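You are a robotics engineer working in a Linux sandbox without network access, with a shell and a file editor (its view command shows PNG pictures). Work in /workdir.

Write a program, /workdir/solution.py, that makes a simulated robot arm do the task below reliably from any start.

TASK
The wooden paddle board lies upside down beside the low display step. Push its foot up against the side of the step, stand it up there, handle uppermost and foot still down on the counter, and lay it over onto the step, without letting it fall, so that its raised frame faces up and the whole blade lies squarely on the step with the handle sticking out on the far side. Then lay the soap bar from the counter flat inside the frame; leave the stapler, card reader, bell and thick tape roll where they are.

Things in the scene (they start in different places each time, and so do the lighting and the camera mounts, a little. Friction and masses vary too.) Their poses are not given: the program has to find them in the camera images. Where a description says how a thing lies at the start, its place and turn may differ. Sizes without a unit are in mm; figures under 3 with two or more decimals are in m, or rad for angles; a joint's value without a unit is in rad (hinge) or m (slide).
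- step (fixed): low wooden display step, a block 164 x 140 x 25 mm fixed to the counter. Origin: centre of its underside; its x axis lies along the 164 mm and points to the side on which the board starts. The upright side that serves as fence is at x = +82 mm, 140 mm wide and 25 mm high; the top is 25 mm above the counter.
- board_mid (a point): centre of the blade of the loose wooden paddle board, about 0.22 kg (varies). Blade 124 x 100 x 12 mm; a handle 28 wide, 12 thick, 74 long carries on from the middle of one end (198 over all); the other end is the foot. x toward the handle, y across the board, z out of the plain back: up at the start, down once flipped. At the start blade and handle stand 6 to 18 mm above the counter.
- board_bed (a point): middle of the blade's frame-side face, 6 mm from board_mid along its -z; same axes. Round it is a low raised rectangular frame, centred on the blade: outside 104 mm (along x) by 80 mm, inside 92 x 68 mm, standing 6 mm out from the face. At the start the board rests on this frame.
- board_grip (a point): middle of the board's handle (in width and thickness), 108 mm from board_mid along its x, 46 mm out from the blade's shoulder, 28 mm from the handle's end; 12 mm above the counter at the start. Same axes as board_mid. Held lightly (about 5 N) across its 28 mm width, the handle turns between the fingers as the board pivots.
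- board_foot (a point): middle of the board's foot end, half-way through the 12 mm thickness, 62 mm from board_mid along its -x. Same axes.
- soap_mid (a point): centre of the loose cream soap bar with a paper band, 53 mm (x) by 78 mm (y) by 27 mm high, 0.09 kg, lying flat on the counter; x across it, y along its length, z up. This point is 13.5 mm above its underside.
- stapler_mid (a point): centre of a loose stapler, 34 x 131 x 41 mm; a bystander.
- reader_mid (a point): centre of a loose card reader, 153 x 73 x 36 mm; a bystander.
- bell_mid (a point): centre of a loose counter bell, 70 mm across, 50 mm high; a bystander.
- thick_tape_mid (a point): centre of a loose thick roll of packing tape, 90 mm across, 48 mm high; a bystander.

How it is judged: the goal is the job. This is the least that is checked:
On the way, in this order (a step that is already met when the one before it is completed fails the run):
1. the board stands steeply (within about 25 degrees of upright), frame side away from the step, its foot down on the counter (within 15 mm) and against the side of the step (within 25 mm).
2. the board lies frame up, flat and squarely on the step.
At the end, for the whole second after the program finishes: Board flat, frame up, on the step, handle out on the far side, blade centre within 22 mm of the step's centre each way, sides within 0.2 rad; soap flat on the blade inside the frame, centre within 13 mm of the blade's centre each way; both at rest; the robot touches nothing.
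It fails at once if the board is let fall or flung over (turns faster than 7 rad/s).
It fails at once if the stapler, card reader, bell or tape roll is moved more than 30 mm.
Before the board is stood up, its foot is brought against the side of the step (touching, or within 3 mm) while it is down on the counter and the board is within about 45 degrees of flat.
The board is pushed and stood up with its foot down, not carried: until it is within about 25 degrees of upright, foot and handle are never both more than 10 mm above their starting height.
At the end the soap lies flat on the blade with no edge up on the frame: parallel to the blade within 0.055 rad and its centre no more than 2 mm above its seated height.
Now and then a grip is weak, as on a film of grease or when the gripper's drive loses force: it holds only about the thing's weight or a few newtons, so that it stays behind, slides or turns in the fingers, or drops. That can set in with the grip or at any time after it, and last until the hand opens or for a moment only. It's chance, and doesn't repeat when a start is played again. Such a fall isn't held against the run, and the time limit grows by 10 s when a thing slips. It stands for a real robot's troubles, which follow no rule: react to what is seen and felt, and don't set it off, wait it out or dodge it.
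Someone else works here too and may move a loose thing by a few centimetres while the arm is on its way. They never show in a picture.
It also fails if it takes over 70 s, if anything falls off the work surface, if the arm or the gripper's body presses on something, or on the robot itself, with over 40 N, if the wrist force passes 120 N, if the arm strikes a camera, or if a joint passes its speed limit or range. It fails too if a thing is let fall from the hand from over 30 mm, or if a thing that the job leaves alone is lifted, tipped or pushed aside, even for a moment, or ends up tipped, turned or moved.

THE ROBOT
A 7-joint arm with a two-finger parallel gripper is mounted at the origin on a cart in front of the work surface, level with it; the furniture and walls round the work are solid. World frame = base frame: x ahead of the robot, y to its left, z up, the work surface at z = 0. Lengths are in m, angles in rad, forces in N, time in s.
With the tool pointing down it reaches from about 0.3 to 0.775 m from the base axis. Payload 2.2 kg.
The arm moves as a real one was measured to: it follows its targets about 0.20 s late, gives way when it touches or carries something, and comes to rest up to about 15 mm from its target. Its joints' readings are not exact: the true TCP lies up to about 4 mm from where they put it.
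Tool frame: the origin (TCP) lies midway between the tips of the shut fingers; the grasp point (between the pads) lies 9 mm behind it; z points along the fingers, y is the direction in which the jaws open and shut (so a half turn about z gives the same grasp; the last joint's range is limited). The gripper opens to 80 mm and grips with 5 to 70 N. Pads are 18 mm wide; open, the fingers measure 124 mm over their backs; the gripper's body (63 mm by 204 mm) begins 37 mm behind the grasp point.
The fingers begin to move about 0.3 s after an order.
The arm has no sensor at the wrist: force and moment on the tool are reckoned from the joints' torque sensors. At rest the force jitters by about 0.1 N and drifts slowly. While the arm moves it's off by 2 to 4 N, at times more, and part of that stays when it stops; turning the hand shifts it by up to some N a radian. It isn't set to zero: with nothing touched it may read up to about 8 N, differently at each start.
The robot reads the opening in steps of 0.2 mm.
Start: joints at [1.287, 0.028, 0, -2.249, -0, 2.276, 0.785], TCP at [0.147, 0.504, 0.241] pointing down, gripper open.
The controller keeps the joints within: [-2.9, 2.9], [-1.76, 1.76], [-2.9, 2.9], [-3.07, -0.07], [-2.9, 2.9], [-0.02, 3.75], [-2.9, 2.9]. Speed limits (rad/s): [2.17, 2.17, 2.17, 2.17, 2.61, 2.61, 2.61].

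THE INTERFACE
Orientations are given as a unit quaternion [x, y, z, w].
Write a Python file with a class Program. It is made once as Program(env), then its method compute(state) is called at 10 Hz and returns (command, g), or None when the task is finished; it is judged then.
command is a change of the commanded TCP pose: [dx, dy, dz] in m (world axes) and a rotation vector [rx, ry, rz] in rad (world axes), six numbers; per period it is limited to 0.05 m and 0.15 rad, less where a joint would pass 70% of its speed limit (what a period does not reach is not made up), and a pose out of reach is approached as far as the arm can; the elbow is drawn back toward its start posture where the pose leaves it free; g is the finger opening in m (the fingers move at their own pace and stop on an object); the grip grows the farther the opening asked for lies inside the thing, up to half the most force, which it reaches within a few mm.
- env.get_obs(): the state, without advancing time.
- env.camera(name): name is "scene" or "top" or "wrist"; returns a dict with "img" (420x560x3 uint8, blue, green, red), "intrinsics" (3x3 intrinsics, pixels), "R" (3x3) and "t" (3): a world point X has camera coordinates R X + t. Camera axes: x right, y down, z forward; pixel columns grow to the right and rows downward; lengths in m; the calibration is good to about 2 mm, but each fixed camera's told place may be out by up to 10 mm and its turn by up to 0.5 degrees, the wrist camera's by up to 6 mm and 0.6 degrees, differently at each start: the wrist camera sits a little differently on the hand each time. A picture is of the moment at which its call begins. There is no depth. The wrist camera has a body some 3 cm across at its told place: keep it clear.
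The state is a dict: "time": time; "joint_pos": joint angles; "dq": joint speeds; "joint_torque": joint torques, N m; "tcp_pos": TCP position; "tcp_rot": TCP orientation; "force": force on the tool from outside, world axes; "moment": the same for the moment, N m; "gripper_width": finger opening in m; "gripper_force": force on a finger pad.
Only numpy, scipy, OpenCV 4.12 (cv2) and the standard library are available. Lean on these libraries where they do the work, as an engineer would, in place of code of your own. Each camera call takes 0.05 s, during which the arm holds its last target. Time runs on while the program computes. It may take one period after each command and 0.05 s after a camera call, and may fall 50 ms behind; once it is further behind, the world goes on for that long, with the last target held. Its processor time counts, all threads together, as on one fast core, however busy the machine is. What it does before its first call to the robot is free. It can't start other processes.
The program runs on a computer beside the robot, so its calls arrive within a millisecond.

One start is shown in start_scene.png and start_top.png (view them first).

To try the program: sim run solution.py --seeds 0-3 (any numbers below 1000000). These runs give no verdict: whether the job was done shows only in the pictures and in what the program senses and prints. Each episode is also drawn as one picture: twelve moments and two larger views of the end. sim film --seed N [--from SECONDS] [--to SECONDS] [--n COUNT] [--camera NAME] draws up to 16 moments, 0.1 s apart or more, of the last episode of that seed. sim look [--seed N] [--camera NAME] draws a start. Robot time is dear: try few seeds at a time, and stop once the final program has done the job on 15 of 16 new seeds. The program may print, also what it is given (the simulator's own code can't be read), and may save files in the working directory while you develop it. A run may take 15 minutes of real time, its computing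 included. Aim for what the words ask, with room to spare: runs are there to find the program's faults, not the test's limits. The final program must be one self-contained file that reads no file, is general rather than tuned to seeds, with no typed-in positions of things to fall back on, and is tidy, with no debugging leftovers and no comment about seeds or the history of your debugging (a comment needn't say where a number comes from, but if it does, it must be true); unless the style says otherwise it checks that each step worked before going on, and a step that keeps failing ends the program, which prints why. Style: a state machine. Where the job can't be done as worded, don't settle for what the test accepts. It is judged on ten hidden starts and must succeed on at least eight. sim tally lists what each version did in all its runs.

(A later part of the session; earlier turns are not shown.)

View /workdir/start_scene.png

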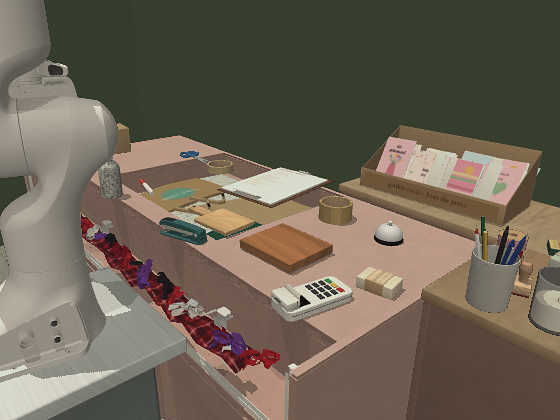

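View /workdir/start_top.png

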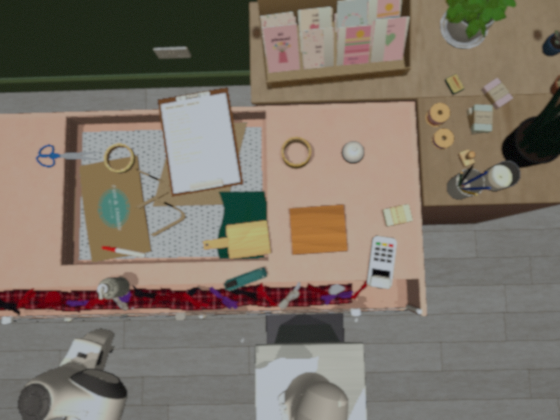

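```bash
cd /workdir && sim tally | tail -30; sim --help 2>&1 | head -40; ls; ls dev
```

```bash
cd /workdir && cat -n solution.py | sed -n 1,520p
```

```bash
cd /workdir && cat -n solution.py | sed -n '521,$p' | head -c 29000
```

```text
versions 1-3: 7 runs
version 4, dev/t.py: 1 runs, on seeds 0; peak wrist force 10 N, highest fall 0 mm, largest shift of a thing to be left alone 0 mm
version 5, dev/t.py: 3 runs, on seeds 0-2; peak wrist force 10 N, highest fall 0 mm, largest shift of a thing to be left alone 0 mm
version 6, dev/t.py: 4 runs, on seeds 9,25,27,35; peak wrist force 14 N, highest fall 0 mm, largest shift of a thing to be left alone 0 mm
version 7, dev/t.py: 1 runs, on seeds 3; peak wrist force 12 N, highest fall 1 mm, largest shift of a thing to be left alone 0 mm
version 8, dev/t.py: 1 runs, on seeds 4; peak wrist force 10 N, highest fall 48 mm, largest shift of a thing to be left alone 0 mm
version 9, dev/t.py: 1 runs, on seeds 3; peak wrist force 9 N, highest fall 4 mm, largest shift of a thing to be left alone 0 mm
version 10, dev/t.py: 2 runs, on seeds 5-6; peak wrist force 9 N, highest fall 16 mm, largest shift of a thing to be left alone 0 mm
version 11, dev/t.py: 2 runs, on seeds 7,10; peak wrist force 43 N, highest fall 20 mm, largest shift of a thing to be left alone 0 mm
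version 12, dev/t.py: 1 runs, on seeds 18; peak wrist force 12 N, highest fall 13 mm, largest shift of a thing to be left alone 0 mm
version 13, dev/t.py: 2 runs, on seeds 7,10; peak wrist force 12 N, highest fall 35 mm, largest shift of a thing to be left alone 0 mm
version 14, dev/t.py: 4 runs, on seeds 24,34,44,76; peak wrist force 9 N, highest fall 0 mm, largest shift of a thing to be left alone 0 mm
version 15, solution.py as it stands: 16 runs, on seeds 1000-1015; peak wrist force 12 N, highest fall 1 mm, largest shift of a thing to be left alone 6 mm
usage: sim [-h] {run,look,film,tally} ...

positional arguments:
  {run,look,film,tally}

options:
  -h, --help            show this help message and exit
dev
pics
solution.py
start_scene.png
start_top.png
a.png
b.png
c.png
cal.pkl
cal.py
col.py
data
ed.py
fing.py
go.sh
i1.py
i2.py
inj.py
probe.py
ramp.py
show.py
t.py
t0.png
t1.png
top
truth.pkl
ttop.py
v.py
vis.py
wr
wrap.py
x.py
```

```text
     1	"""Turn the paddle board over onto the display step and lay the soap inside its frame.
     2	
     3	The top camera finds the things roughly; the wrist camera, calibrated on the finger pads, measures them
     4	before and after every handling. The hand points down throughout: the lightly held handle turns between
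     5	the fingers while the hand follows the arc of the board.
     6	"""
     7	from collections import namedtuple
     8	
     9	import cv2
    10	import numpy as np
    11	from scipy.optimize import least_squares
    12	from scipy.spatial.transform import Rotation
    13	
    14	PERIOD = 0.1
    15	LAG = 0.28                 # from a target to the arm following it
    16	TIME_LIMIT = 68.0          # a little short of the time allowed
    17	SLIP_TIME = 10.0           # granted on top when a thing slips
    18	REDO_TIME = 11.0           # to take a thing again and set it right
    19	OPEN = 0.08
    20	PAD_DEPTH = 0.009          # grasp point behind the fingertips
    21	LIGHT_GRIP = 5.5
    22	GRIP_RATE = 32000.0        # grip per metre that the ordered opening lies inside the thing
    23	
    24	FENCE = 0.082              # the step's side, from its centre
    25	FRAME_HEIGHT = 0.006
    26	FRAME_INSET = 0.010        # from the foot to the frame
    27	FRAME_INSIDE = np.array([0.046, 0.034])   # half sizes
    28	FOOT = 0.062               # the board's foot, from the blade's centre
    29	GRIP = 0.112               # where the handle is held, from the blade's centre
    30	HANDLE_END = 0.136
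    31	HANDLE_WIDTH = 0.028
    32	HANDLE_OPENING = 0.043
    33	SOAP_WIDTH = 0.053
    34	SOAP_TIPS = 0.012          # fingertips above the soap's underside: clear of the frame
    35	SOAP_OPENING = 0.065
    36	FINGER_ROOM = np.array([0.014, 0.055])    # half sizes of what the fingers need round the soap
    37	CARRY_HEIGHT = 0.068       # the soap's underside on the way: above every bystander
    38	ABOVE_BOARD = 0.215        # fingertips clear of the board even when it stands
    39	
    40	# Border of a black finger pad as the wrist camera sees it: tool frame, y counted from the gripping face.
    41	PAD_BORDER = np.array([[8.0, 2.0, -2.5], [8.0, 10.1, -2.5], [8.0, 9.8, -17.0], [8.0, 8.8, -17.0],
    42	                       [-9.3, 8.8, -17.0]]) / 1000
    43	UP = np.array([0.0, 0.0, 1.0])
    44	
    45	
    46	def rot_z(angle):
    47	    return Rotation.from_rotvec([0, 0, angle]).as_matrix()
    48	
    49	
    50	def heading(angle):
    51	    return np.array([np.cos(angle), np.sin(angle), 0.0])
    52	
    53	
    54	def wrap(angle, period=2 * np.pi):
    55	    return (angle + period / 2) % period - period / 2
    56	
    57	
    58	def rect(length, width):
    59	    return np.array([[length, width], [-length, width], [-length, -width], [length, -width]]) / 2
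    60	
    61	
    62	def box(low, high):
    63	    """The eight corners of a box."""
    64	    return np.array(np.meshgrid(*zip(low, high))).reshape(3, -1).T
    65	
    66	
    67	def ease(u):
    68	    return u * u * (3 - 2 * u)
    69	
    70	
    71	# A prism with a patch of known colour on top. Colours are log(G/B) and log(R/G), less the room's own.
    72	# stray is the weight of an edge that does not border that colour.
    73	Shape = namedtuple("Shape", "outline height patch tint spread stray")
    74	STEP = Shape(rect(0.164, 0.140), 0.025, rect(0.164, 0.140), (0.47, 0.34), (0.2, 0.12), 0.5)
    75	SOAP = Shape(rect(0.078, SOAP_WIDTH), 0.027, rect(0.040, SOAP_WIDTH), (0.12, 0.02), (0.055, 0.06), 1.0)
    76	BOARD = Shape(np.array([[-62, -50], [62, -50], [62, -14], [136, -14], [136, 14], [62, 14], [62, 50],
    77	                        [-62, 50]]) / 1000, 0.012, rect(0.124, 0.100), (0.30, 0.13), (0.12, 0.10), 0.2)
    78	
    79	
    80	class Pose(namedtuple("Pose", "pos yaw score", defaults=(0.0,))):
    81	    """Centre of a level thing's underside, its turn, and how well it matched the picture."""
    82	
    83	    def world(self, points):
    84	        return np.asarray(points) @ rot_z(self.yaw).T + self.pos
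    85	
    86	    def local(self, points):
    87	        return (np.asarray(points) - self.pos) @ rot_z(self.yaw)
    88	
    89	
    90	def corners(shape, z=0.0):
    91	    return np.c_[shape.outline, np.full(len(shape.outline), z)]
    92	
    93	
    94	def silhouette(shape, eye, pitch):
    95	    """Points on the shape's outline as seen from eye (both in its own frame), and the outline's direction."""
    96	    points, along = [], []
    97	    for a, b in zip(np.roll(shape.outline, 1, 0), shape.outline):
    98	        length = np.linalg.norm(b - a)
    99	        d = (b - a) / length
   100	        side_shows = np.dot(eye[:2] - a, [d[1], -d[0]]) > 0
   101	        s = np.linspace(0.005, length - 0.005, max(2, int(length / pitch)))
   102	        points.append(np.c_[a + s[:, None] * d, np.full(len(s), 0.001 if side_shows else shape.height - 0.001)])
   103	        along.append(np.tile([*d, 0], (len(s), 1)))
   104	    return np.vstack(points), np.vstack(along)
   105	
   106	
   107	class View:
   108	    """One calibrated picture, in log colour ratios, which shadows change little."""
   109	
   110	    def __init__(self, shot, white=None):
   111	        self.K, self.R, self.t = (np.array(shot[key], float) for key in ("intrinsics", "R", "t"))
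   112	        b, g, r = cv2.split(np.log(cv2.GaussianBlur(shot["img"].astype(np.float32), (0, 0), 0.7) + 6))
   113	        colour = cv2.merge([g - b, r - g, 0.07 * (r + g + b)])
   114	        self.white = np.median(colour[::4, ::4], axis=(0, 1)) if white is None else white
   115	        self.colour = colour - self.white
   116	        self.valid = np.ones(b.shape, np.uint8)
   117	
   118	    @property
   119	    def eye(self):
   120	        return -self.R.T @ self.t
   121	
   122	    def project(self, points):
   123	        q = (points @ self.R.T + self.t) @ self.K.T
   124	        return q[:, :2] / q[:, 2:]
   125	
   126	    def hide(self, points):
   127	        """Leave out what the convex hull of the points covers."""
   128	        cv2.fillConvexPoly(self.valid, cv2.convexHull(np.int32(self.project(points))), 0)
   129	
   130	    def plan(self, centre, z, half, res):
   131	        """The picture laid on a level plane: colours, validity and world xy of each cell."""
   132	        n = int(half / res)
   133	        corner = np.array(centre[:2]) - n * res
   134	        H = self.K @ np.c_[self.R[:, :2] * res, self.R @ np.r_[corner, z] + self.t]
   135	        colour, valid = (cv2.warpPerspective(a, H, (2 * n + 1, 2 * n + 1), flags=mode | cv2.WARP_INVERSE_MAP)
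   136	                         for a, mode in ((self.colour, cv2.INTER_LINEAR), (self.valid, cv2.INTER_NEAREST)))
   137	        grid = np.dstack(np.meshgrid(*(c + res * np.arange(2 * n + 1) for c in corner)))
   138	        return colour, cv2.erode(valid, np.ones((5, 5))).astype(np.float32), grid
   139	
   140	    @staticmethod
   141	    def likeness(colour, shape):
   142	        d = (colour[..., :2] - np.float32(shape.tint)) / np.float32(shape.spread)
   143	        return np.exp(-0.5 * (d * d).sum(-1))
   144	
   145	    def find_anywhere(self, shape, tries, res):
   146	        """Search round the best blobs of the shape's colour within the arm's reach."""
   147	        cell = 0.004
   148	        colour, valid, grid = self.plan((0.4, 0), shape.height, 0.6, cell)
   149	        like = self.likeness(colour, shape) * valid * (colour[..., 2] > -0.18)
   150	        size = int(np.sqrt(cv2.contourArea(np.float32(shape.patch))) / cell) | 1
   151	        blob = cv2.blur(like, (size, size)) - cv2.blur(like, (2 * size + 1, 2 * size + 1))
   152	        reach = np.linalg.norm(grid, axis=2)
   153	        peak = blob == cv2.dilate(blob, np.ones((size, size)))
   154	        peak &= (reach > 0.3) & (reach < 0.78) & (grid[..., 0] > 0.2)
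   155	        found = [self.search(shape, Pose(np.r_[xy, 0], 0), 0.02, np.pi / 2, res)
   156	                 for xy in grid[peak][np.argsort(-blob[peak])[:tries]]]
   157	        return max(found, key=lambda pose: pose.score)
   158	
   159	    def search(self, shape, near, radius, turn, res):
   160	        """Best match of outline and colour within radius and turn of the pose near."""
   161	        size = np.linalg.norm(shape.outline, axis=1).max()
   162	        k = int((size + 0.025) / res)
   163	        colour, valid, grid = self.plan(near.pos, near.pos[2] + shape.height, radius + (k + 1) * res, res)
   164	        gx, gy = cv2.Sobel(colour, -1, 1, 0, scale=0.25), cv2.Sobel(colour, -1, 0, 1, scale=0.25)
   165	        jxx, jxy, jyy = ((a * b).sum(2) for a, b in ((gx, gx), (gx, gy), (gy, gy)))
   166	        like = self.likeness(colour, shape) * valid
   167	        solid = cv2.erode(like, np.ones((3, 3)))       # blurred edges between other colours drop out
   168	        weight = valid * np.clip(2 * cv2.dilate(solid, np.ones((7, 7))), shape.stray, 1)
   169	        eye = self.eye - near.pos
   170	        best = near._replace(score=-1.0)
   171	        for yaw in near.yaw + np.linspace(-turn, turn, 2 * int(turn * size / (2.5 * res) + 1) + 1):
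   172	            c, s, turned = float(np.cos(yaw)), float(np.sin(yaw)), rot_z(yaw)
   173	            ex, ey = (np.sqrt(np.abs(a * a * jxx + 2 * a * b * jxy + b * b * jyy)) for a, b in ((c, s), (-s, c)))
   174	            points, along = silhouette(shape, eye @ turned, res / 2)
   175	            rays = points @ turned.T - eye
   176	            cells = (eye + rays * (shape.height - eye[2]) / rays[:, 2:])[:, :2] / res + k
   177	            cells = np.clip(np.round(cells), 0, 2 * k).astype(int)
   178	            rim = np.zeros((2 * k + 1, 2 * k + 1), np.float32)
   179	            np.add.at(rim, (cells[:, 1], cells[:, 0]), (np.abs(along[:, 1]) - np.abs(along[:, 0])) / len(cells))
   180	            patch = cv2.fillPoly(np.zeros_like(rim), [np.int32(np.round(shape.patch @ turned[:2, :2].T / res + k))], 1)
   181	            ring = cv2.dilate(patch, np.ones((3, 3)), iterations=int(0.01 / res)) - patch
   182	            score = (cv2.matchTemplate((ex - ey) / (ex + ey + 0.06) * weight, rim, cv2.TM_CCORR)
   183	                     + 0.5 * cv2.matchTemplate(like, patch / patch.sum() - ring / ring.sum(), cv2.TM_CCORR))
   184	            _, high, _, (i, j) = cv2.minMaxLoc(score)
   185	            if high > best.score:
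   186	                best = Pose(np.r_[grid[j + k, i + k], near.pos[2]], yaw, high)
   187	        return best
   188	
   189	    def edges(self, shape, points, along, span):
   190	        """Picture edges within span pixels of outline points: places, normals, found and in view."""
   191	        p = self.project(points)
   192	        t = self.project(points + 0.001 * along) - p
   193	        t /= np.linalg.norm(t, axis=1, keepdims=True)
   194	        n = t[:, ::-1] * [1, -1]
   195	        across, aside = np.arange(-span - 2, span + 3), np.arange(-3, 4)
   196	        q = p[:, None, None] + across[:, None, None] * n[:, None, None] + aside[:, None] * t[:, None, None]
   197	        q = np.float32(q).reshape(len(p), -1, 2)
   198	        profile = cv2.remap(self.colour, q, None, cv2.INTER_LINEAR).reshape(len(p), len(across), -1, 3).mean(2)
   199	        seen = cv2.remap(self.valid, q, None, cv2.INTER_NEAREST).min(1) > 0
   200	        slope = np.linalg.norm(profile[:, 2:] - profile[:, :-2], axis=2)
   201	        inner = slope[:, 1:-1]
   202	        peak = (inner >= slope[:, :-2]) & (inner >= slope[:, 2:])
   203	        like = self.likeness(profile, shape)
   204	        weight = np.clip(2 * np.maximum(like[:, :-4], like[:, 4:]), shape.stray, 1)
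   205	        i = (np.minimum(inner, 0.15) * peak * weight * np.exp(-0.5 * (across[2:-2] / span) ** 2)).argmax(1)
   206	        row = np.arange(len(p))
   207	        before, top, after = (slope[row, i + j] for j in range(3))
   208	        shift = np.clip(0.5 * (before - after) / np.minimum(before - 2 * top + after, -1e-6), -0.5, 0.5)
   209	        return p + (across[i + 2] + shift)[:, None] * n, n, seen & peak[row, i] & (top > 0.025), seen
   210	
   211	    def refine(self, shape, pose, spans=(6, 3, 3)):
   212	        """Fit place, height and turn to the edges. The score is the share of the outline in view that fits."""
   213	        x = start = np.r_[pose.pos, pose.yaw]
   214	        for span in spans:
   215	            pose = Pose(x[:3], x[3])
   216	            points, along = silhouette(shape, pose.local(self.eye), 0.004)
   217	            q, n, found, seen = self.edges(shape, pose.world(points), along @ rot_z(pose.yaw).T, span)
   218	
   219	            def misfit(y):
   220	                miss = (self.project(Pose(y[:3], y[3]).world(points[found])) - q[found]) * n[found]
   221	                return np.r_[miss.sum(1), (y - start) / [0.01, 0.01, 0.003, 0.1]]
   222	
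   223	            fit = least_squares(misfit, x, loss="soft_l1", f_scale=0.4, x_scale=[1, 1, 1, 10], max_nfev=10)
   224	            x = fit.x
   225	        return Pose(x[:3], x[3], (np.abs(fit.fun[:-4]) < 2).sum() / max(seen.sum(), 15))
   226	
   227	    def locate(self, shape, near, radius, turn, least=0.3, support=0.55):
   228	        """Search, then refine. None if the shape is not there."""
   229	        rough = self.search(shape, near, radius, turn, 0.002 if shape is SOAP or radius < 0.02 else 0.003)
   230	        pose = self.refine(shape, rough)
   231	        return pose._replace(score=rough.score) if rough.score > least and pose.score > support else None
   232	
   233	    def scan(self, frame, xs, ys, z):
   234	        """Mean colour at each x over the points ys, in the frame of a pose."""
   235	        pixels = np.float32([self.project(frame.world([[x, y, z] for y in ys])) for x in xs])
   236	        return cv2.remap(self.colour, pixels, None, cv2.INTER_LINEAR, borderMode=cv2.BORDER_REPLICATE).mean(1)
   237	
   238	    def clutter(self, around):
   239	        """Points near a pose, in its frame, where something grey or wooden shows instead of the counter."""
   240	        colour, valid, grid = self.plan(around.pos, around.pos[2] + SOAP.height, 0.11, 0.002)
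   241	        other = (colour[..., 0] + colour[..., 1] < -0.015) | (colour[..., 0] > 0.2)
   242	        other = cv2.morphologyEx(np.uint8(other * valid), cv2.MORPH_OPEN, np.ones((3, 3))) > 0
   243	        return around.local(np.c_[grid[other], np.zeros(other.sum())])[:, :2]
   244	
   245	
   246	class WristCamera:
   247	    """The wrist camera, its told place on the hand corrected by where the finger pads appear."""
   248	
   249	    def __init__(self, env):
   250	        self.env = env
   251	        self.shift = np.zeros(3)
   252	        self.white = None
   253	
   254	    def shoot(self):
   255	        state = self.env.get_obs()
   256	        view = View(self.env.camera("wrist"), self.white)
   257	        hand = Rotation.from_quat(state["tcp_rot"]).as_matrix()
   258	        return view, hand, np.array(state["tcp_pos"]), state["gripper_width"]
   259	
   260	    def calibrate(self):
   261	        view, hand, tcp, width = self.shoot()
   262	        light = np.ascontiguousarray(view.colour[..., 2])
   263	        slope = cv2.merge([cv2.Sobel(light, -1, 1, 0), cv2.Sobel(light, -1, 0, 1)])
   264	        slope /= np.linalg.norm(slope, axis=2, keepdims=True) + 0.1
   265	        slope = cv2.copyMakeBorder(slope, 0, 80, 0, 80, cv2.BORDER_CONSTANT)
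   266	        pads, places, reach = [], [], 35
   267	        for side in (-1, 1):
   268	            pad = (PAD_BORDER + [0, width / 2, 0]) * [1, side, 1]
   269	            p = view.project(pad @ hand.T + tcp)
   270	            x, y = p.min(0).astype(int)
   271	            w, h = np.ptp(p, axis=0).astype(int) + 3
   272	            border = np.zeros((h, w, 2), np.float32)
   273	            for a, b in zip(p[:-1], p[1:]):
   274	                length = np.linalg.norm(b - a)
   275	                cells = np.round(np.linspace(a, b, int(length)) - [x, y]).astype(int)
   276	                border[cells[:, 1], cells[:, 0]] = side * (b - a)[::-1] * [1, -1] / length
   277	            window = slope[y - reach:y + h + reach, x - reach:x + w + reach]
   278	            _, high, _, place = cv2.minMaxLoc(cv2.matchTemplate(window, border, cv2.TM_CCORR))
   279	            if high < 0.3 * np.linalg.norm(border, axis=2).sum():
   280	                return False
   281	            pads.append(pad)
   282	            places.append(p.mean(0) + place - reach)
   283	
   284	        def misfit(shift):
   285	            return np.ravel([view.project((pad - shift) @ hand.T + tcp).mean(0) for pad in pads]) - np.ravel(places)
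   286	
   287	        self.shift = least_squares(misfit, np.zeros(3)).x
   288	        return np.linalg.norm(self.shift) < 0.012
   289	
   290	    def look(self):
   291	        view, hand, tcp, width = self.shoot()
   292	        view.t -= view.R @ hand @ self.shift
   293	        for side in (-1, 1):
   294	            finger = np.vstack([box((-0.011, -0.001, -0.02), (0.010, 0.017, 0)),
   295	                                box((-0.012, 0.008, -0.045), (0.012, 0.035, -0.02))])
   296	            view.hide((finger + [0, width / 2, 0]) * [1, side, 1] @ hand.T + tcp)
   297	        return view
   298	
   299	
   300	class Arm:
   301	    """Leads the downward-pointing hand along a reference, trimming out the arm's lasting errors."""
   302	
   303	    def __init__(self, state):
   304	        self.state = state
   305	        self.sent_pos, self.sent_rot = np.array(state["tcp_pos"]), Rotation.from_quat(state["tcp_rot"])
   306	        self.ref = np.r_[self.pose.pos, self.pose.yaw]
   307	        self.history = [np.r_[state["time"], self.ref]]
   308	        self.trim_pos, self.trim_rot = np.zeros(3), np.zeros(3)
   309	        self.trimming = True           # off while the arm is meant to give way
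   310	        self.opening = OPEN
   311	        self.light = False             # keep the grip on the handle at LIGHT_GRIP
   312	        self.grips = [0.0]
   313	
   314	    @property
   315	    def pose(self):
   316	        x = Rotation.from_quat(self.state["tcp_rot"]).apply([1, 0, 0])
   317	        return Pose(np.array(self.state["tcp_pos"]), np.pi / 2 + np.arctan2(-x[0], x[1]))
   318	
   319	    @property
   320	    def force(self):
   321	        return np.array(self.state["force"])
   322	
   323	    @staticmethod
   324	    def pointing_down(yaw):
   325	        return Rotation.from_euler("xz", [np.pi, yaw])
   326	
   327	    def correction(self):
   328	        """Integrate the error against the delayed reference; return the position offset to command."""
   329	        log = np.array(self.history[-12:])
   330	        times = self.state["time"] - LAG + np.array([-0.15, 0, 0.15])
   331	        early, due, late = np.array([np.interp(times, log[:, 0], column) for column in log.T[1:]]).T
   332	        velocity = (late - early) / 0.3
   333	        speed = np.linalg.norm(velocity[:3])
   334	        miss = due[:3] - self.pose.pos
   335	        twist = (self.pointing_down(due[3]) * Rotation.from_quat(self.state["tcp_rot"]).inv()).as_rotvec()
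   336	        if speed > 0.005:       # an error along the way is mostly lag
   337	            miss -= velocity[:3] * (miss @ velocity[:3]) / speed ** 2
   338	        if abs(velocity[3]) > 0.1:
   339	            twist[2] = 0
   340	        miss = np.clip(miss, -0.008, 0.008) * self.trimming
   341	        gain = 0.25 if speed < 0.15 else 0.08
   342	        self.trim_pos = np.clip(self.trim_pos + gain * miss, -0.02, 0.02)
   343	        self.trim_rot = np.clip(self.trim_rot + gain * twist, -0.06, 0.06)
   344	        return self.trim_pos + 0.5 * miss
   345	
   346	    def command(self):
   347	        self.history.append(np.r_[self.state["time"], self.ref])
   348	        self.grips = self.grips[-2:] + [self.state["gripper_force"]]
   349	        if self.light:
   350	            ease_off = 0.1 * np.clip(self.grips[-1] - LIGHT_GRIP, -4, 4) / GRIP_RATE
   351	            self.opening = np.clip(self.opening + ease_off, HANDLE_WIDTH - 0.0004, HANDLE_WIDTH - 0.00005)
   352	        pos = self.ref[:3] + self.correction()
   353	        rot = Rotation.from_rotvec(self.trim_rot) * self.pointing_down(self.ref[3])
   354	        change = np.r_[pos - self.sent_pos, (rot * self.sent_rot.inv()).as_rotvec()]
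   355	        self.sent_pos, self.sent_rot = pos, rot
   356	        return change, float(self.opening)
   357	
   358	    def wait(self, seconds):
   359	        for _ in range(round(seconds / PERIOD)):
   360	            yield
   361	
   362	    def follow(self, path, seconds, stop=lambda: False):
   363	        """Run along path(0..1) -> [x, y, z, yaw]. False if stop() cut it short."""
   364	        count = max(2, int(np.ceil(seconds / PERIOD)))
   365	        for i in range(1, count + 1):
   366	            self.ref = path(ease(i / count))
   367	            yield
   368	            if stop():
   369	                self.halt(self.pose.pos)
   370	                return False
   371	        return True
   372	
   373	    def move(self, pos, yaw=None, speed=0.25, stop=lambda: False):
   374	        start = self.ref.copy()
   375	        way = np.r_[pos, start[3] if yaw is None else yaw] - start
   376	        distance = np.linalg.norm(way[:3])
   377	        seconds = max(distance / speed, 2 * np.sqrt(distance), abs(way[3]) / 0.7)
   378	        return (yield from self.follow(lambda u: start + u * way, seconds, stop))
   379	
   380	    def rise(self, z, speed=0.1):
   381	        if self.ref[2] < z:
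   382	            yield from self.move([*self.ref[:2], z], speed=speed)
   383	
   384	    def settle(self, within=0.002, seconds=1.2):
   385	        yield from self.wait(0.3)
   386	        for _ in range(round(seconds / PERIOD)):
   387	            if np.linalg.norm(self.pose.pos - self.ref[:3]) < within and np.abs(self.state["dq"]).max() < 0.04:
   388	                return
   389	            yield
   390	
   391	    def halt(self, pos):
   392	        self.ref = np.r_[pos, self.ref[3]]
   393	        self.history = [np.r_[self.state["time"], self.ref]]
   394	
   395	    def feel(self, direction, distance, load, speed=0.02):
   396	        """Creep along direction until the hand stalls against load newtons. False if it went the whole distance."""
   397	        start, loads, gone = self.ref.copy(), [], []
   398	        while True:
   399	            loads.append(-self.force @ direction)
   400	            gone.append((self.pose.pos - start[:3]) @ direction)
   401	            ordered = speed * PERIOD * len(gone)
   402	            stalled = len(gone) > 7 and gone[-1] - gone[-4] < 0.0006
   403	            touching = stalled and (np.mean(loads[-2:]) - np.median(loads[:7]) > load or ordered - gone[-1] > 0.03)
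   404	            if touching or gone[-1] > distance or ordered > distance + 0.04:
   405	                self.halt(start[:3] + direction * gone[-1])
   406	                return touching
   407	            self.ref = start + np.r_[direction * ordered, 0]
   408	            yield
   409	
   410	    def lower(self, z, load=2.5, speed=0.025):
   411	        """Creep down to the height z, or until something stops the hand."""
   412	        run_on = 0.15 * speed
   413	        yield from self.feel(-UP, self.ref[2] - z - run_on, load, speed)
   414	        self.ref[2] = max(z, self.ref[2] - run_on)
   415	
   416	    def set_opening(self, opening):
   417	        """Order an opening and wait until the fingers have stopped."""
   418	        self.opening, self.light = opening, False
   419	        yield from self.wait(0.4)
   420	        for _ in range(15):
   421	            before = self.state["gripper_width"]
   422	            yield
   423	            if abs(self.state["gripper_width"] - before) < 0.0005:
   424	                return
   425	
   426	    def lighten(self):
   427	        yield from self.set_opening(HANDLE_WIDTH - LIGHT_GRIP / GRIP_RATE)
   428	        self.light = True
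   429	
   430	    def holds(self, width):
   431	        pressing = max(*self.grips, self.state["gripper_force"]) > 0.2
   432	        return pressing and abs(self.state["gripper_width"] - width) < 0.005
   433	
   434	
   435	def grip_on_arc(angle, length):
   436	    """Grasp point (out from the fence, up from the counter) with the board raised by angle about its foot.
   437	
   438	    Up to upright the foot stays in the corner of counter and fence; beyond, the back rolls over the step's edge.
   439	    """
   440	    c, s, half = np.cos(angle), np.sin(angle), BOARD.height / 2
   441	    if angle <= np.pi / 2:
   442	        foot = np.array([half * s, max(half * c, (half + FRAME_HEIGHT) * c - FRAME_INSET * s)])
   443	        return foot + length * np.array([c, s])
   444	    return [0, STEP.height] + (length - STEP.height) * np.array([c, s]) + half * np.array([s, -c])
   445	
   446	
   447	class GiveUp(Exception):
   448	    """The job cannot go on; the message says why."""
   449	
   450	
   451	class Program:
   452	    """A state machine: each state is a generator that yields once a period and returns the next state."""
   453	
   454	    def __init__(self, env):
   455	        self.env = env
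   456	        self.arm = Arm(env.get_obs())
   457	        self.wrist = WristCamera(env)
   458	        self.step = self.board = self.soap = None
   459	        self.top_drift = np.zeros(3)   # wrist camera's measure less the top camera's
   460	        self.flipped = False           # the board has passed upright
   461	        self.dropped = False           # the soap has fallen and may lie anyhow
   462	        self.soap_grip = 0.0           # where it is held, along its length
   463	        self.clutter = None
   464	        self.length = FOOT + GRIP      # from the board's foot to the grasp point
   465	        self.failures = {}
   466	        self.deadline = TIME_LIMIT
   467	        self.running = self.survey()
   468	
   469	    def compute(self, state):
   470	        self.arm.state = state
   471	        try:
   472	            if state["time"] > self.deadline:
   473	                raise GiveUp("out of time")
   474	            while self.running:
   475	                try:
   476	                    next(self.running)
   477	                    return self.arm.command()
   478	                except StopIteration as end:
   479	                    self.running = end.value and end.value()
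   480	        except GiveUp as why:
   481	            print(f"Stopped: {why}.")
   482	        return None
   483	
   484	    def retry(self, state, why):
   485	        self.failures[why] = self.failures.get(why, 0) + 1
   486	        if self.failures[why] > 2:
   487	            raise GiveUp(f"{why}, three times")
   488	        print(f"{self.arm.state['time']:.1f} s: {why}; trying again.")
   489	        return state
   490	
   491	    def let_go(self, opening, height):
   492	        yield from self.arm.set_opening(opening)
   493	        yield from self.arm.rise(height, speed=0.06)
   494	        self.arm.opening = OPEN
   495	
   496	    def look_from(self, pos, yaw):
   497	        yield from self.arm.move(pos, yaw)
   498	        yield from self.arm.settle(within=0.004, seconds=0.4)
   499	        return self.wrist.look()
   500	
   501	    @staticmethod
   502	    def hand_yaw(thing):
   503	        """Of the two turns that put the jaws across the thing, the one that keeps the last joint well in range."""
   504	        easy = np.arctan2(thing.pos[1], thing.pos[0]) + 1.65
   505	        return easy + wrap(thing.yaw - easy, np.pi)
   506	
   507	    # The board
   508	
   509	    def survey(self):
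   510	        top = View(self.env.camera("top"))
   511	        self.wrist.white = top.white
   512	        step = top.find_anywhere(STEP, 2, 0.005)
   513	        sides = [Pose(step.pos, np.pi / 2 + wrap(step.yaw + turn - np.pi / 2)) for turn in (0, np.pi)]
   514	        boards = [top.search(BOARD, Pose(side.world([0.19, 0, FRAME_HEIGHT]), side.yaw), 0.08, 0.5, 0.004)
   515	                  for side in sides]
   516	        self.step, self.board = max(zip(sides, boards), key=lambda pair: pair[1].score)
   517	        self.soap = top.find_anywhere(SOAP, 4, 0.003)
   518	        if min(step.score, self.board.score, self.soap.score) < 0.35:
   519	            yield from self.arm.wait(0.3)
   520	            return self.retry(self.survey, "step, board or soap not found in the top picture")
```

```text
   521	        return self.measure_step
   522	
   523	    def measure_step(self):
   524	        yield from self.arm.move(self.step.world([FENCE + 0.015, 0, 0.21]), self.step.yaw)
   525	        yield from self.arm.settle(within=0.004, seconds=0.4)
   526	        if not self.wrist.calibrate():
   527	            return self.retry(self.measure_step, "finger pads not found in the wrist picture")
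   528	        step = self.wrist.look().locate(STEP, self.step, 0.035, 0.15)
   529	        if step is None:
   530	            return self.retry(self.measure_step, "step not found in the wrist picture")
   531	        self.top_drift = step.pos - self.step.pos
   532	        self.board, self.soap = (thing._replace(pos=thing.pos + self.top_drift) for thing in (self.board, self.soap))
   533	        self.step = step
   534	        return self.grasp_handle
   535	
   536	    def find_board(self):
   537	        """After a mishap: the board lies either on the counter again or on the step."""
   538	        for flipped in (self.flipped, not self.flipped):
   539	            place, stand = ([0.03, 0, STEP.height], -0.01) if flipped else ([0.16, 0, FRAME_HEIGHT], 0.20)
   540	            view = yield from self.look_from(self.step.world([stand, 0, ABOVE_BOARD]), self.step.yaw)
   541	            board = view.locate(BOARD, Pose(self.step.world(place), self.step.yaw + flipped * np.pi), 0.07, 0.6, 0.45)
   542	            if board and abs(board.pos[2] - self.step.world(place)[2]) < 0.007:
   543	                self.board, self.flipped = board, flipped
   544	                return self.check_board if flipped else self.grasp_handle
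   545	        return self.retry(self.find_board, "board not found lying flat")
   546	
   547	    def grasp_handle(self):
   548	        arm = self.arm
   549	        for _ in range(3):
   550	            aim = self.board.world([GRIP, 0, 0.10])
   551	            view = yield from self.look_from(aim, self.hand_yaw(self.board))
   552	            board = view.locate(BOARD, self.board, 0.05, 0.35)
   553	            if board is None:
   554	                return self.retry(self.find_board, "board not where it was seen")
   555	            self.board = board
   556	            if np.linalg.norm((board.world([GRIP, 0, 0]) - aim)[:2]) < 0.025:
   557	                break
   558	        tips = 0.002 if self.flipped else BOARD.height / 2 - PAD_DEPTH - 0.001
   559	        arm.opening = HANDLE_OPENING
   560	        yield from arm.move(board.world([GRIP, 0, 0.025]), self.hand_yaw(board))
   561	        yield from arm.settle(within=0.004, seconds=0.4)
   562	        yield from arm.lower(board.pos[2] + tips)
   563	        if board.local(arm.pose.pos)[2] > tips + 0.006:
   564	            yield from self.let_go(HANDLE_OPENING, board.pos[2] + 0.03)
   565	            return self.retry(self.grasp_handle, "fingers stopped above the handle")
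   566	        yield from arm.set_opening(HANDLE_WIDTH - 0.002)
   567	        if not arm.holds(HANDLE_WIDTH):
   568	            yield from self.let_go(HANDLE_OPENING, board.pos[2] + 0.03)
   569	            return self.retry(self.grasp_handle, "handle missed")
   570	        self.length = FOOT + board.local(arm.pose.pos)[0]
   571	        return self.centre_board if self.flipped else self.push_to_fence
   572	
   573	    def arc_point(self, angle, length):
   574	        out, up = grip_on_arc(angle, length)
   575	        return np.r_[self.step.world([FENCE + out, 0, up - PAD_DEPTH]), self.step.yaw]
   576	
   577	    def slipped(self, state, why):
   578	        self.deadline = TIME_LIMIT + SLIP_TIME
   579	        return self.retry(state, why)
   580	
   581	    def push_to_fence(self):
   582	        arm, inward = self.arm, -heading(self.step.yaw)
   583	        touching = np.r_[self.arc_point(0, self.length)[:2], arm.ref[2]]
   584	        yield from arm.move(touching - 0.012 * inward, self.step.yaw, speed=0.06)
   585	        yield from arm.settle(within=0.005, seconds=0.4)
   586	        felt = yield from arm.feel(inward, 0.022, 4.0)
   587	        gap = (touching - arm.pose.pos) @ inward
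   588	        if not (felt and -0.005 < gap < 0.013 and arm.holds(HANDLE_WIDTH)):
   589	            pushed = arm.pose.world([FOOT - self.length, 0, 0])
   590	            self.board = Pose(np.r_[(self.board.pos + pushed)[:2] / 2, self.board.pos[2]], self.step.yaw)
   591	            yield from self.let_go(HANDLE_OPENING, self.board.pos[2] + 0.03)
   592	            return self.slipped(self.grasp_handle, "foot not felt against the step")
   593	        # Step and grip were measured alike, so each takes half of the difference felt.
   594	        self.step = self.step._replace(pos=self.step.world([gap / 2, 0, 0]))
   595	        self.length += gap / 2
   596	        return self.stand_up
   597	
   598	    def swing(self, path, seconds):
   599	        """Follow an arc with the handle turning in the fingers. False if it slips out."""
   600	        return self.arm.follow(path, seconds, stop=lambda: not self.arm.holds(HANDLE_WIDTH))
   601	
   602	    def stand_up(self):
   603	        """The arc tightens by 3 mm on the way, which keeps the foot pressed into the corner."""
   604	        yield from self.arm.lighten()
   605	        if not (yield from self.swing(lambda u: self.arc_point(u * np.pi / 2, self.length - 0.003 * u), 4.0)):
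   606	            return self.slipped(self.recover_board, "handle slipped out while standing the board up")
   607	        self.length -= 0.003
   608	        yield from self.arm.settle(seconds=0.2)
   609	        if self.foot_gap() < 0.012:
   610	            return self.lay_over
   611	        yield from self.swing(lambda u: self.arc_point((1 - u) * np.pi / 2, self.length), 3.0)
   612	        return self.retry(self.recover_board, "foot not against the step with the board standing")
   613	
   614	    def foot_gap(self):
   615	        """How far the standing board is off the fence, by the lower edge of its frame."""
   616	        gaps = np.arange(-0.010, 0.040, 0.001)
   617	        colour = self.wrist.look().scan(self.step, FENCE + BOARD.height + FRAME_HEIGHT + gaps,
   618	                                        np.linspace(-0.03, 0.03, 13), FRAME_INSET)
   619	        wood = (colour[:, 0] > 0.08) & (colour[:, 1] > 0)
   620	        return gaps[np.argmax(np.cumsum(wood - 0.5))]
   621	
   622	    def lay_over(self):
   623	        """Roll the board over the step's edge, drawing it on a little, until it is all but flat."""
   624	        self.flipped = True
   625	        if not (yield from self.swing(lambda u: self.arc_point(np.pi / 2 + u * 1.51, self.length + 0.012 * u), 4.0)):
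   626	            return self.slipped(self.recover_board, "handle slipped out while laying the board over")
   627	        return self.centre_board
   628	
   629	    def recover_board(self):
   630	        """Near upright the board may be left standing: take its handle again there, or else search for it."""
   631	        arm = self.arm
   632	        yield from arm.set_opening(HANDLE_OPENING)
   633	        if arm.pose.pos[2] > 0.15:
   634	            gap = self.foot_gap()
   635	            self.flipped = gap < 0.03
   636	            if abs(gap) < 0.005:
   637	                yield from arm.move(self.arc_point(np.pi / 2, FOOT + GRIP)[:3] + gap * heading(self.step.yaw))
   638	                yield from arm.settle()
   639	                yield from arm.set_opening(HANDLE_WIDTH - 0.001)
   640	                if arm.holds(HANDLE_WIDTH):
   641	                    self.length = FOOT + GRIP
   642	                    yield from arm.lighten()
   643	                    return self.lay_over
   644	        yield from arm.rise(0.07)
   645	        arm.opening = OPEN
   646	        return self.find_board
   647	
   648	    def board_goal(self):
   649	        """The step's centre, or a little short of it if the handle would reach the soap."""
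   650	        soap = self.step.local(self.soap.world(corners(SOAP)))
   651	        in_line = soap[:, 1].min() < 0.04 and soap[:, 1].max() > -0.04
   652	        short = np.clip(soap[:, 0].max() + HANDLE_END + 0.008, 0, 0.012) if in_line else 0.0
   653	        return Pose(self.step.world([short, 0, STEP.height]), self.step.yaw + np.pi)
   654	
   655	    def centre_board(self):
   656	        """Draw the board to its place by the handle, see where it has got to, and set the handle down."""
   657	        arm, goal = self.arm, self.board_goal()
   658	        end = goal.world([self.length - FOOT, 0, 0])
   659	        yield from arm.move([*end[:2], arm.ref[2]], self.step.yaw, speed=0.05)
   660	        yield from arm.settle(seconds=0.3)
   661	        if not arm.holds(HANDLE_WIDTH):
   662	            return self.slipped(self.recover_board, "handle slipped out while drawing the board on")
   663	        shoulder = self.shoulder()
   664	        behind = 0.0 if shoulder is None else shoulder + FOOT - self.step.local(goal.pos)[0]
   665	        if abs(behind) > 0.003:
   666	            yield from arm.move(arm.pose.world([-behind, 0, 0]), speed=0.03)
   667	            yield from arm.settle(seconds=0.3)
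   668	        yield from arm.lower(end[2] + BOARD.height / 2 - PAD_DEPTH, 1.5, speed=0.012)
   669	        yield from self.let_go(HANDLE_OPENING, end[2] + 0.035)
   670	        self.board = goal
   671	        return self.check_board
   672	
   673	    def shoulder(self):
   674	        """Where along the step the held blade gives way to the redder step, or None if that is not in view."""
   675	        xs = np.arange(-0.072, -0.030, 0.001)
   676	        top = self.step.local(self.arm.pose.pos)[2] + PAD_DEPTH + BOARD.height / 2
   677	        red = self.wrist.look().scan(self.step, xs, [-0.04, -0.033, -0.026, 0.026, 0.033, 0.04], top)[:, 1]
   678	        i = np.argmax(np.cumsum(red - red.mean())[:-1]) + 1
   679	        return xs[i] if red[:i].mean() - red[i:].mean() > 0.08 else None
   680	
   681	    def board_in_place(self):
   682	        """The whole blade lies on the step, near its centre and square with it."""
   683	        off = self.step.local(self.board.pos)[:2]
   684	        blade = self.step.local(self.board.world(box((-FOOT, -0.05, 0), (FOOT, 0.05, 0))))[:, :2]
   685	        return (np.abs(off).max() < 0.016 and (np.abs(blade) < STEP.outline[0]).all()
   686	                and abs(wrap(self.board.yaw - self.step.yaw - np.pi)) < 0.12)
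   687	
   688	    def check_board(self):
   689	        view = yield from self.look_from(self.board.world([0.03, 0, 0.13]), self.step.yaw)
   690	        board = view.locate(BOARD, self.board, 0.03, 0.2)
   691	        if board is None or abs(self.step.local(board.pos)[2] - STEP.height) > 0.007:
   692	            return self.retry(self.find_board, "board not seen flat on the step")
   693	        view.hide(board.world(box((-0.065, -0.053, 0), (0.065, 0.053, 0.018))))
   694	        self.board, self.step = board, view.locate(STEP, self.step, 0.012, 0.03, 0.1) or self.step
   695	        if not self.board_in_place():
   696	            return self.slipped(self.grasp_handle, "board not squarely on the step")
   697	        return self.check_soap if np.linalg.norm((self.soap.pos - board.pos)[:2]) < 0.04 else self.find_soap
   698	
   699	    # The soap
   700	
   701	    def find_soap(self):
   702	        """Measure the soap from above and choose a place for the fingers beside it."""
   703	        for _ in range(3):
   704	            aim = np.r_[self.soap.pos[:2], 0.125 + self.soap.pos[2] * 0.7]
   705	            view = yield from self.look_from(aim, self.hand_yaw(self.soap))
   706	            soap = self.fallen_soap(view) if self.dropped else view.locate(SOAP, self.soap, 0.06, 0.8, 0.45)
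   707	            if soap is None:
   708	                return self.retry(self.search_soap, "soap not where it was expected")
   709	            self.soap, self.dropped = soap._replace(yaw=self.hand_yaw(soap)), False
   710	            if np.linalg.norm((soap.pos - aim)[:2]) < 0.025:
   711	                break
   712	        self.soap_grip = 0.0
   713	        if soap.pos[2] - self.step.pos[2] > 0.008:
   714	            return self.grasp_soap
   715	        view.hide(soap.world(box((-0.041, -0.0285, 0), (0.041, 0.0285, SOAP.height))))
   716	        self.clutter = view.clutter(self.soap)
   717	        for place in (0.0, 0.008, -0.008, 0.016, -0.016):
   718	            if not self.crowding([place, 0], FINGER_ROOM):
   719	                self.soap_grip = place
   720	                return self.grasp_soap
   721	        return self.retry(self.slide_soap, "no room for the fingers beside the soap")
   722	
   723	    def fallen_soap(self, view):
   724	        """The soap, broad face up and at any turn, on the counter, the step or the board or leaning between them."""
   725	        counter = np.median(view.colour[::4, ::4, 1])      # the soap is less red than its surroundings
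   726	
   727	        def plausible(soap):
   728	            top = view.scan(soap, np.linspace(-0.03, 0.03, 13), [-0.018, 0, 0.018], SOAP.height)
   729	            return self.step.local(soap.pos)[2] > -0.008 and np.mean(top[:, 1] < counter - 0.04) > 0.75
   730	
   731	        found = [view.locate(SOAP, Pose(np.r_[self.soap.pos[:2], self.step.pos[2] + z], self.soap.yaw),
   732	                             0.06, np.pi / 2, 0.4, 0.45) for z in (0.0, 0.014, 0.027, 0.040)]
   733	        return max(filter(plausible, filter(None, found)), key=lambda pose: pose.score, default=None)
   734	
   735	    def search_soap(self):
   736	        """Stand aside and let the top camera look for the soap."""
   737	        self.arm.opening = OPEN
   738	        yield from self.arm.rise(0.12)
   739	        yield from self.arm.move(self.step.world([0.17, 0, 0.17]), self.step.yaw)
   740	        yield from self.arm.wait(0.3)
   741	        soap = View(self.env.camera("top")).find_anywhere(SOAP, 4, 0.003)
   742	        if soap.score < 0.35:
   743	            return self.retry(self.search_soap, "soap not found in the top picture")
   744	        self.soap, self.dropped = soap._replace(pos=soap.pos + self.top_drift), True
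   745	        return self.find_soap
   746	
   747	    def crowding(self, centre, half):
   748	        """How many clutter points lie in a rectangle in the soap's frame."""
   749	        return (np.abs(self.clutter - centre) < half).all(1).sum()
   750	
   751	    def slide_soap(self):
   752	        """Press on the soap with the shut fingers and slide it to where there is room, never toward the edge."""
   753	        arm, soap = self.arm, self.soap
   754	        inland = soap.local(self.step.pos)[:2]
   755	        ways = [length * heading(a)[:2] for length in (0.02, 0.03, 0.04) for a in np.arange(16) * np.pi / 8]
   756	        way = min((way for way in ways if way @ inland > -0.2 * np.linalg.norm(way) * np.linalg.norm(inland)),
   757	                  key=lambda way: self.crowding(way, FINGER_ROOM + 0.008) + 200 * np.linalg.norm(way) + sum(
   758	                      5 * self.crowding(way * u, SOAP.outline[0] + 0.004) for u in (0.25, 0.5, 1.0)))
   759	        arm.opening = 0.012
   760	        yield from arm.move(soap.world([0, 0, SOAP.height + 0.012]), soap.yaw, speed=0.1)
   761	        yield from arm.settle(within=0.003, seconds=0.4)
   762	        if (yield from arm.feel(-UP, 0.02, 3.0)):
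   763	            start = arm.ref.copy()
   764	            arm.trimming = False
   765	            yield from arm.move(start[:3] - 0.016 * UP)
   766	            end = np.r_[soap.world([*way * (1 + 0.014 / np.linalg.norm(way)), 0])[:2], arm.ref[2]]
   767	            yield from arm.move(end, speed=0.04)
   768	            yield from arm.wait(0.3)
   769	            arm.halt(arm.pose.pos)
   770	            self.soap = soap._replace(pos=soap.pos + np.r_[(arm.ref - start)[:2], 0])
   771	            yield from arm.wait(0.2)
   772	            arm.trimming = True
   773	        yield from arm.rise(soap.pos[2] + 0.06)
   774	        arm.opening = OPEN
   775	        return self.find_soap
   776	
   777	    def grasp_soap(self):
   778	        arm, soap = self.arm, self.soap
   779	        arm.opening = SOAP_OPENING
   780	        yield from arm.move(soap.world([self.soap_grip, 0, SOAP.height + 0.025]), self.hand_yaw(soap))
   781	        yield from arm.settle(within=0.003, seconds=0.4)
   782	        yield from arm.lower(soap.pos[2] + SOAP_TIPS)
   783	        if soap.local(arm.pose.pos)[2] > SOAP_TIPS + 0.007:
   784	            yield from self.let_go(SOAP_OPENING, soap.pos[2] + 0.07)
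   785	            return self.retry(self.find_soap, "fingers stopped above the soap")
   786	        yield from arm.set_opening(SOAP_WIDTH - 0.008)
   787	        if not arm.holds(SOAP_WIDTH) or arm.state["gripper_force"] < 2 * LIGHT_GRIP:
   788	            yield from self.let_go(SOAP_OPENING, soap.pos[2] + 0.07)
   789	            return self.retry(self.find_soap, "no firm grip on the soap")
   790	        return self.carry_soap
   791	
   792	    def soap_gone(self):
   793	        """True once the soap has left the fingers; until then, keeps track of where it is."""
   794	        if not self.arm.holds(SOAP_WIDTH):
   795	            return True
   796	        self.soap = Pose(np.r_[self.arm.pose.world([-self.soap_grip, 0, 0])[:2], self.step.pos[2]], self.arm.pose.yaw)
   797	        return False
   798	
   799	    def soap_dropped(self):
   800	        self.dropped = True
   801	        yield from self.let_go(SOAP_OPENING, 0.05)
   802	        return self.find_soap
   803	
   804	    def carry_soap(self):
   805	        """Up, across in a curve that passes beside the handle, and down to just above the frame."""
   806	        arm, height = self.arm, self.step.pos[2] + CARRY_HEIGHT + SOAP_TIPS
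   807	        seat = self.seat()
   808	        over = seat.world([self.soap_grip, 0, SOAP_TIPS + 0.016])
   809	        start, end = np.r_[arm.ref[:2], height, arm.ref[3]], np.r_[over[:2], height, seat.yaw]
   810	        x, y, _ = seat.local(start[:3])
   811	        bend = np.r_[seat.world([x / 3, np.copysign(0.1, y) * (x < -0.12), 0])[:2], end[2:]]
   812	        legs = (arm.move(start[:3], speed=0.045, stop=self.soap_gone),
   813	                arm.follow(lambda u: (1 - u) ** 2 * start + 2 * u * (1 - u) * bend + u * u * end,
   814	                           0.5 + max(np.hypot(x, y) / 0.15, abs(end[3] - start[3]) / 0.5), self.soap_gone),
   815	                arm.move(over, speed=0.05, stop=self.soap_gone))
   816	        for leg in legs:
   817	            if not (yield from leg):
   818	                return self.slipped(self.soap_dropped, "soap slipped out")
   819	        return self.place_soap
   820	
   821	    def seat(self):
   822	        """Where the soap is to lie."""
   823	        return Pose(self.board.world([0, 0, BOARD.height]), self.hand_yaw(self.board))
   824	
   825	    def place_soap(self):
   826	        arm = self.arm
   827	        yield from arm.settle(within=0.0015)
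   828	        if self.soap_gone():
   829	            return self.slipped(self.soap_dropped, "soap slipped out")
   830	        yield from arm.feel(-UP, 0.024, 2.5, speed=0.015)
   831	        self.soap = self.seat()
   832	        yield from self.let_go(OPEN, self.soap.pos[2] + 0.045)
   833	        return self.check_soap
   834	
   835	    def check_soap(self):
   836	        view = yield from self.look_from(self.board.world([0, 0, 0.13]), self.hand_yaw(self.board))
   837	        soap = view.locate(SOAP, self.soap, 0.03, 0.4)
   838	        if soap is None:
   839	            return self.slipped(self.soap_dropped, "soap not seen flat on the board")
   840	        view.hide(soap.world(box((-0.041, -0.028, 0), (0.041, 0.028, SOAP.height))))
   841	        self.soap, self.board = soap, view.locate(BOARD, self.board, 0.018, 0.1) or self.board
   842	        margin = (FRAME_INSIDE - np.abs(self.board.local(soap.world(corners(SOAP))))[:, :2]).min()
   843	        if (margin < 0 or not self.board_in_place()) and self.arm.state["time"] > self.deadline - REDO_TIME:
   844	            raise GiveUp("soap or board not seen in place, and no time left to mend it")
   845	        if margin < 0:
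   846	            self.soap_grip = 0.0
   847	            return self.slipped(self.grasp_soap, "soap not inside the frame")
   848	        if not self.board_in_place():
   849	            return self.retry(self.grasp_handle, "board moved while the soap was laid in")
   850	        print(f"Done: the soap lies {1000 * margin:.0f} mm clear of the frame.")
   851	        return None
```

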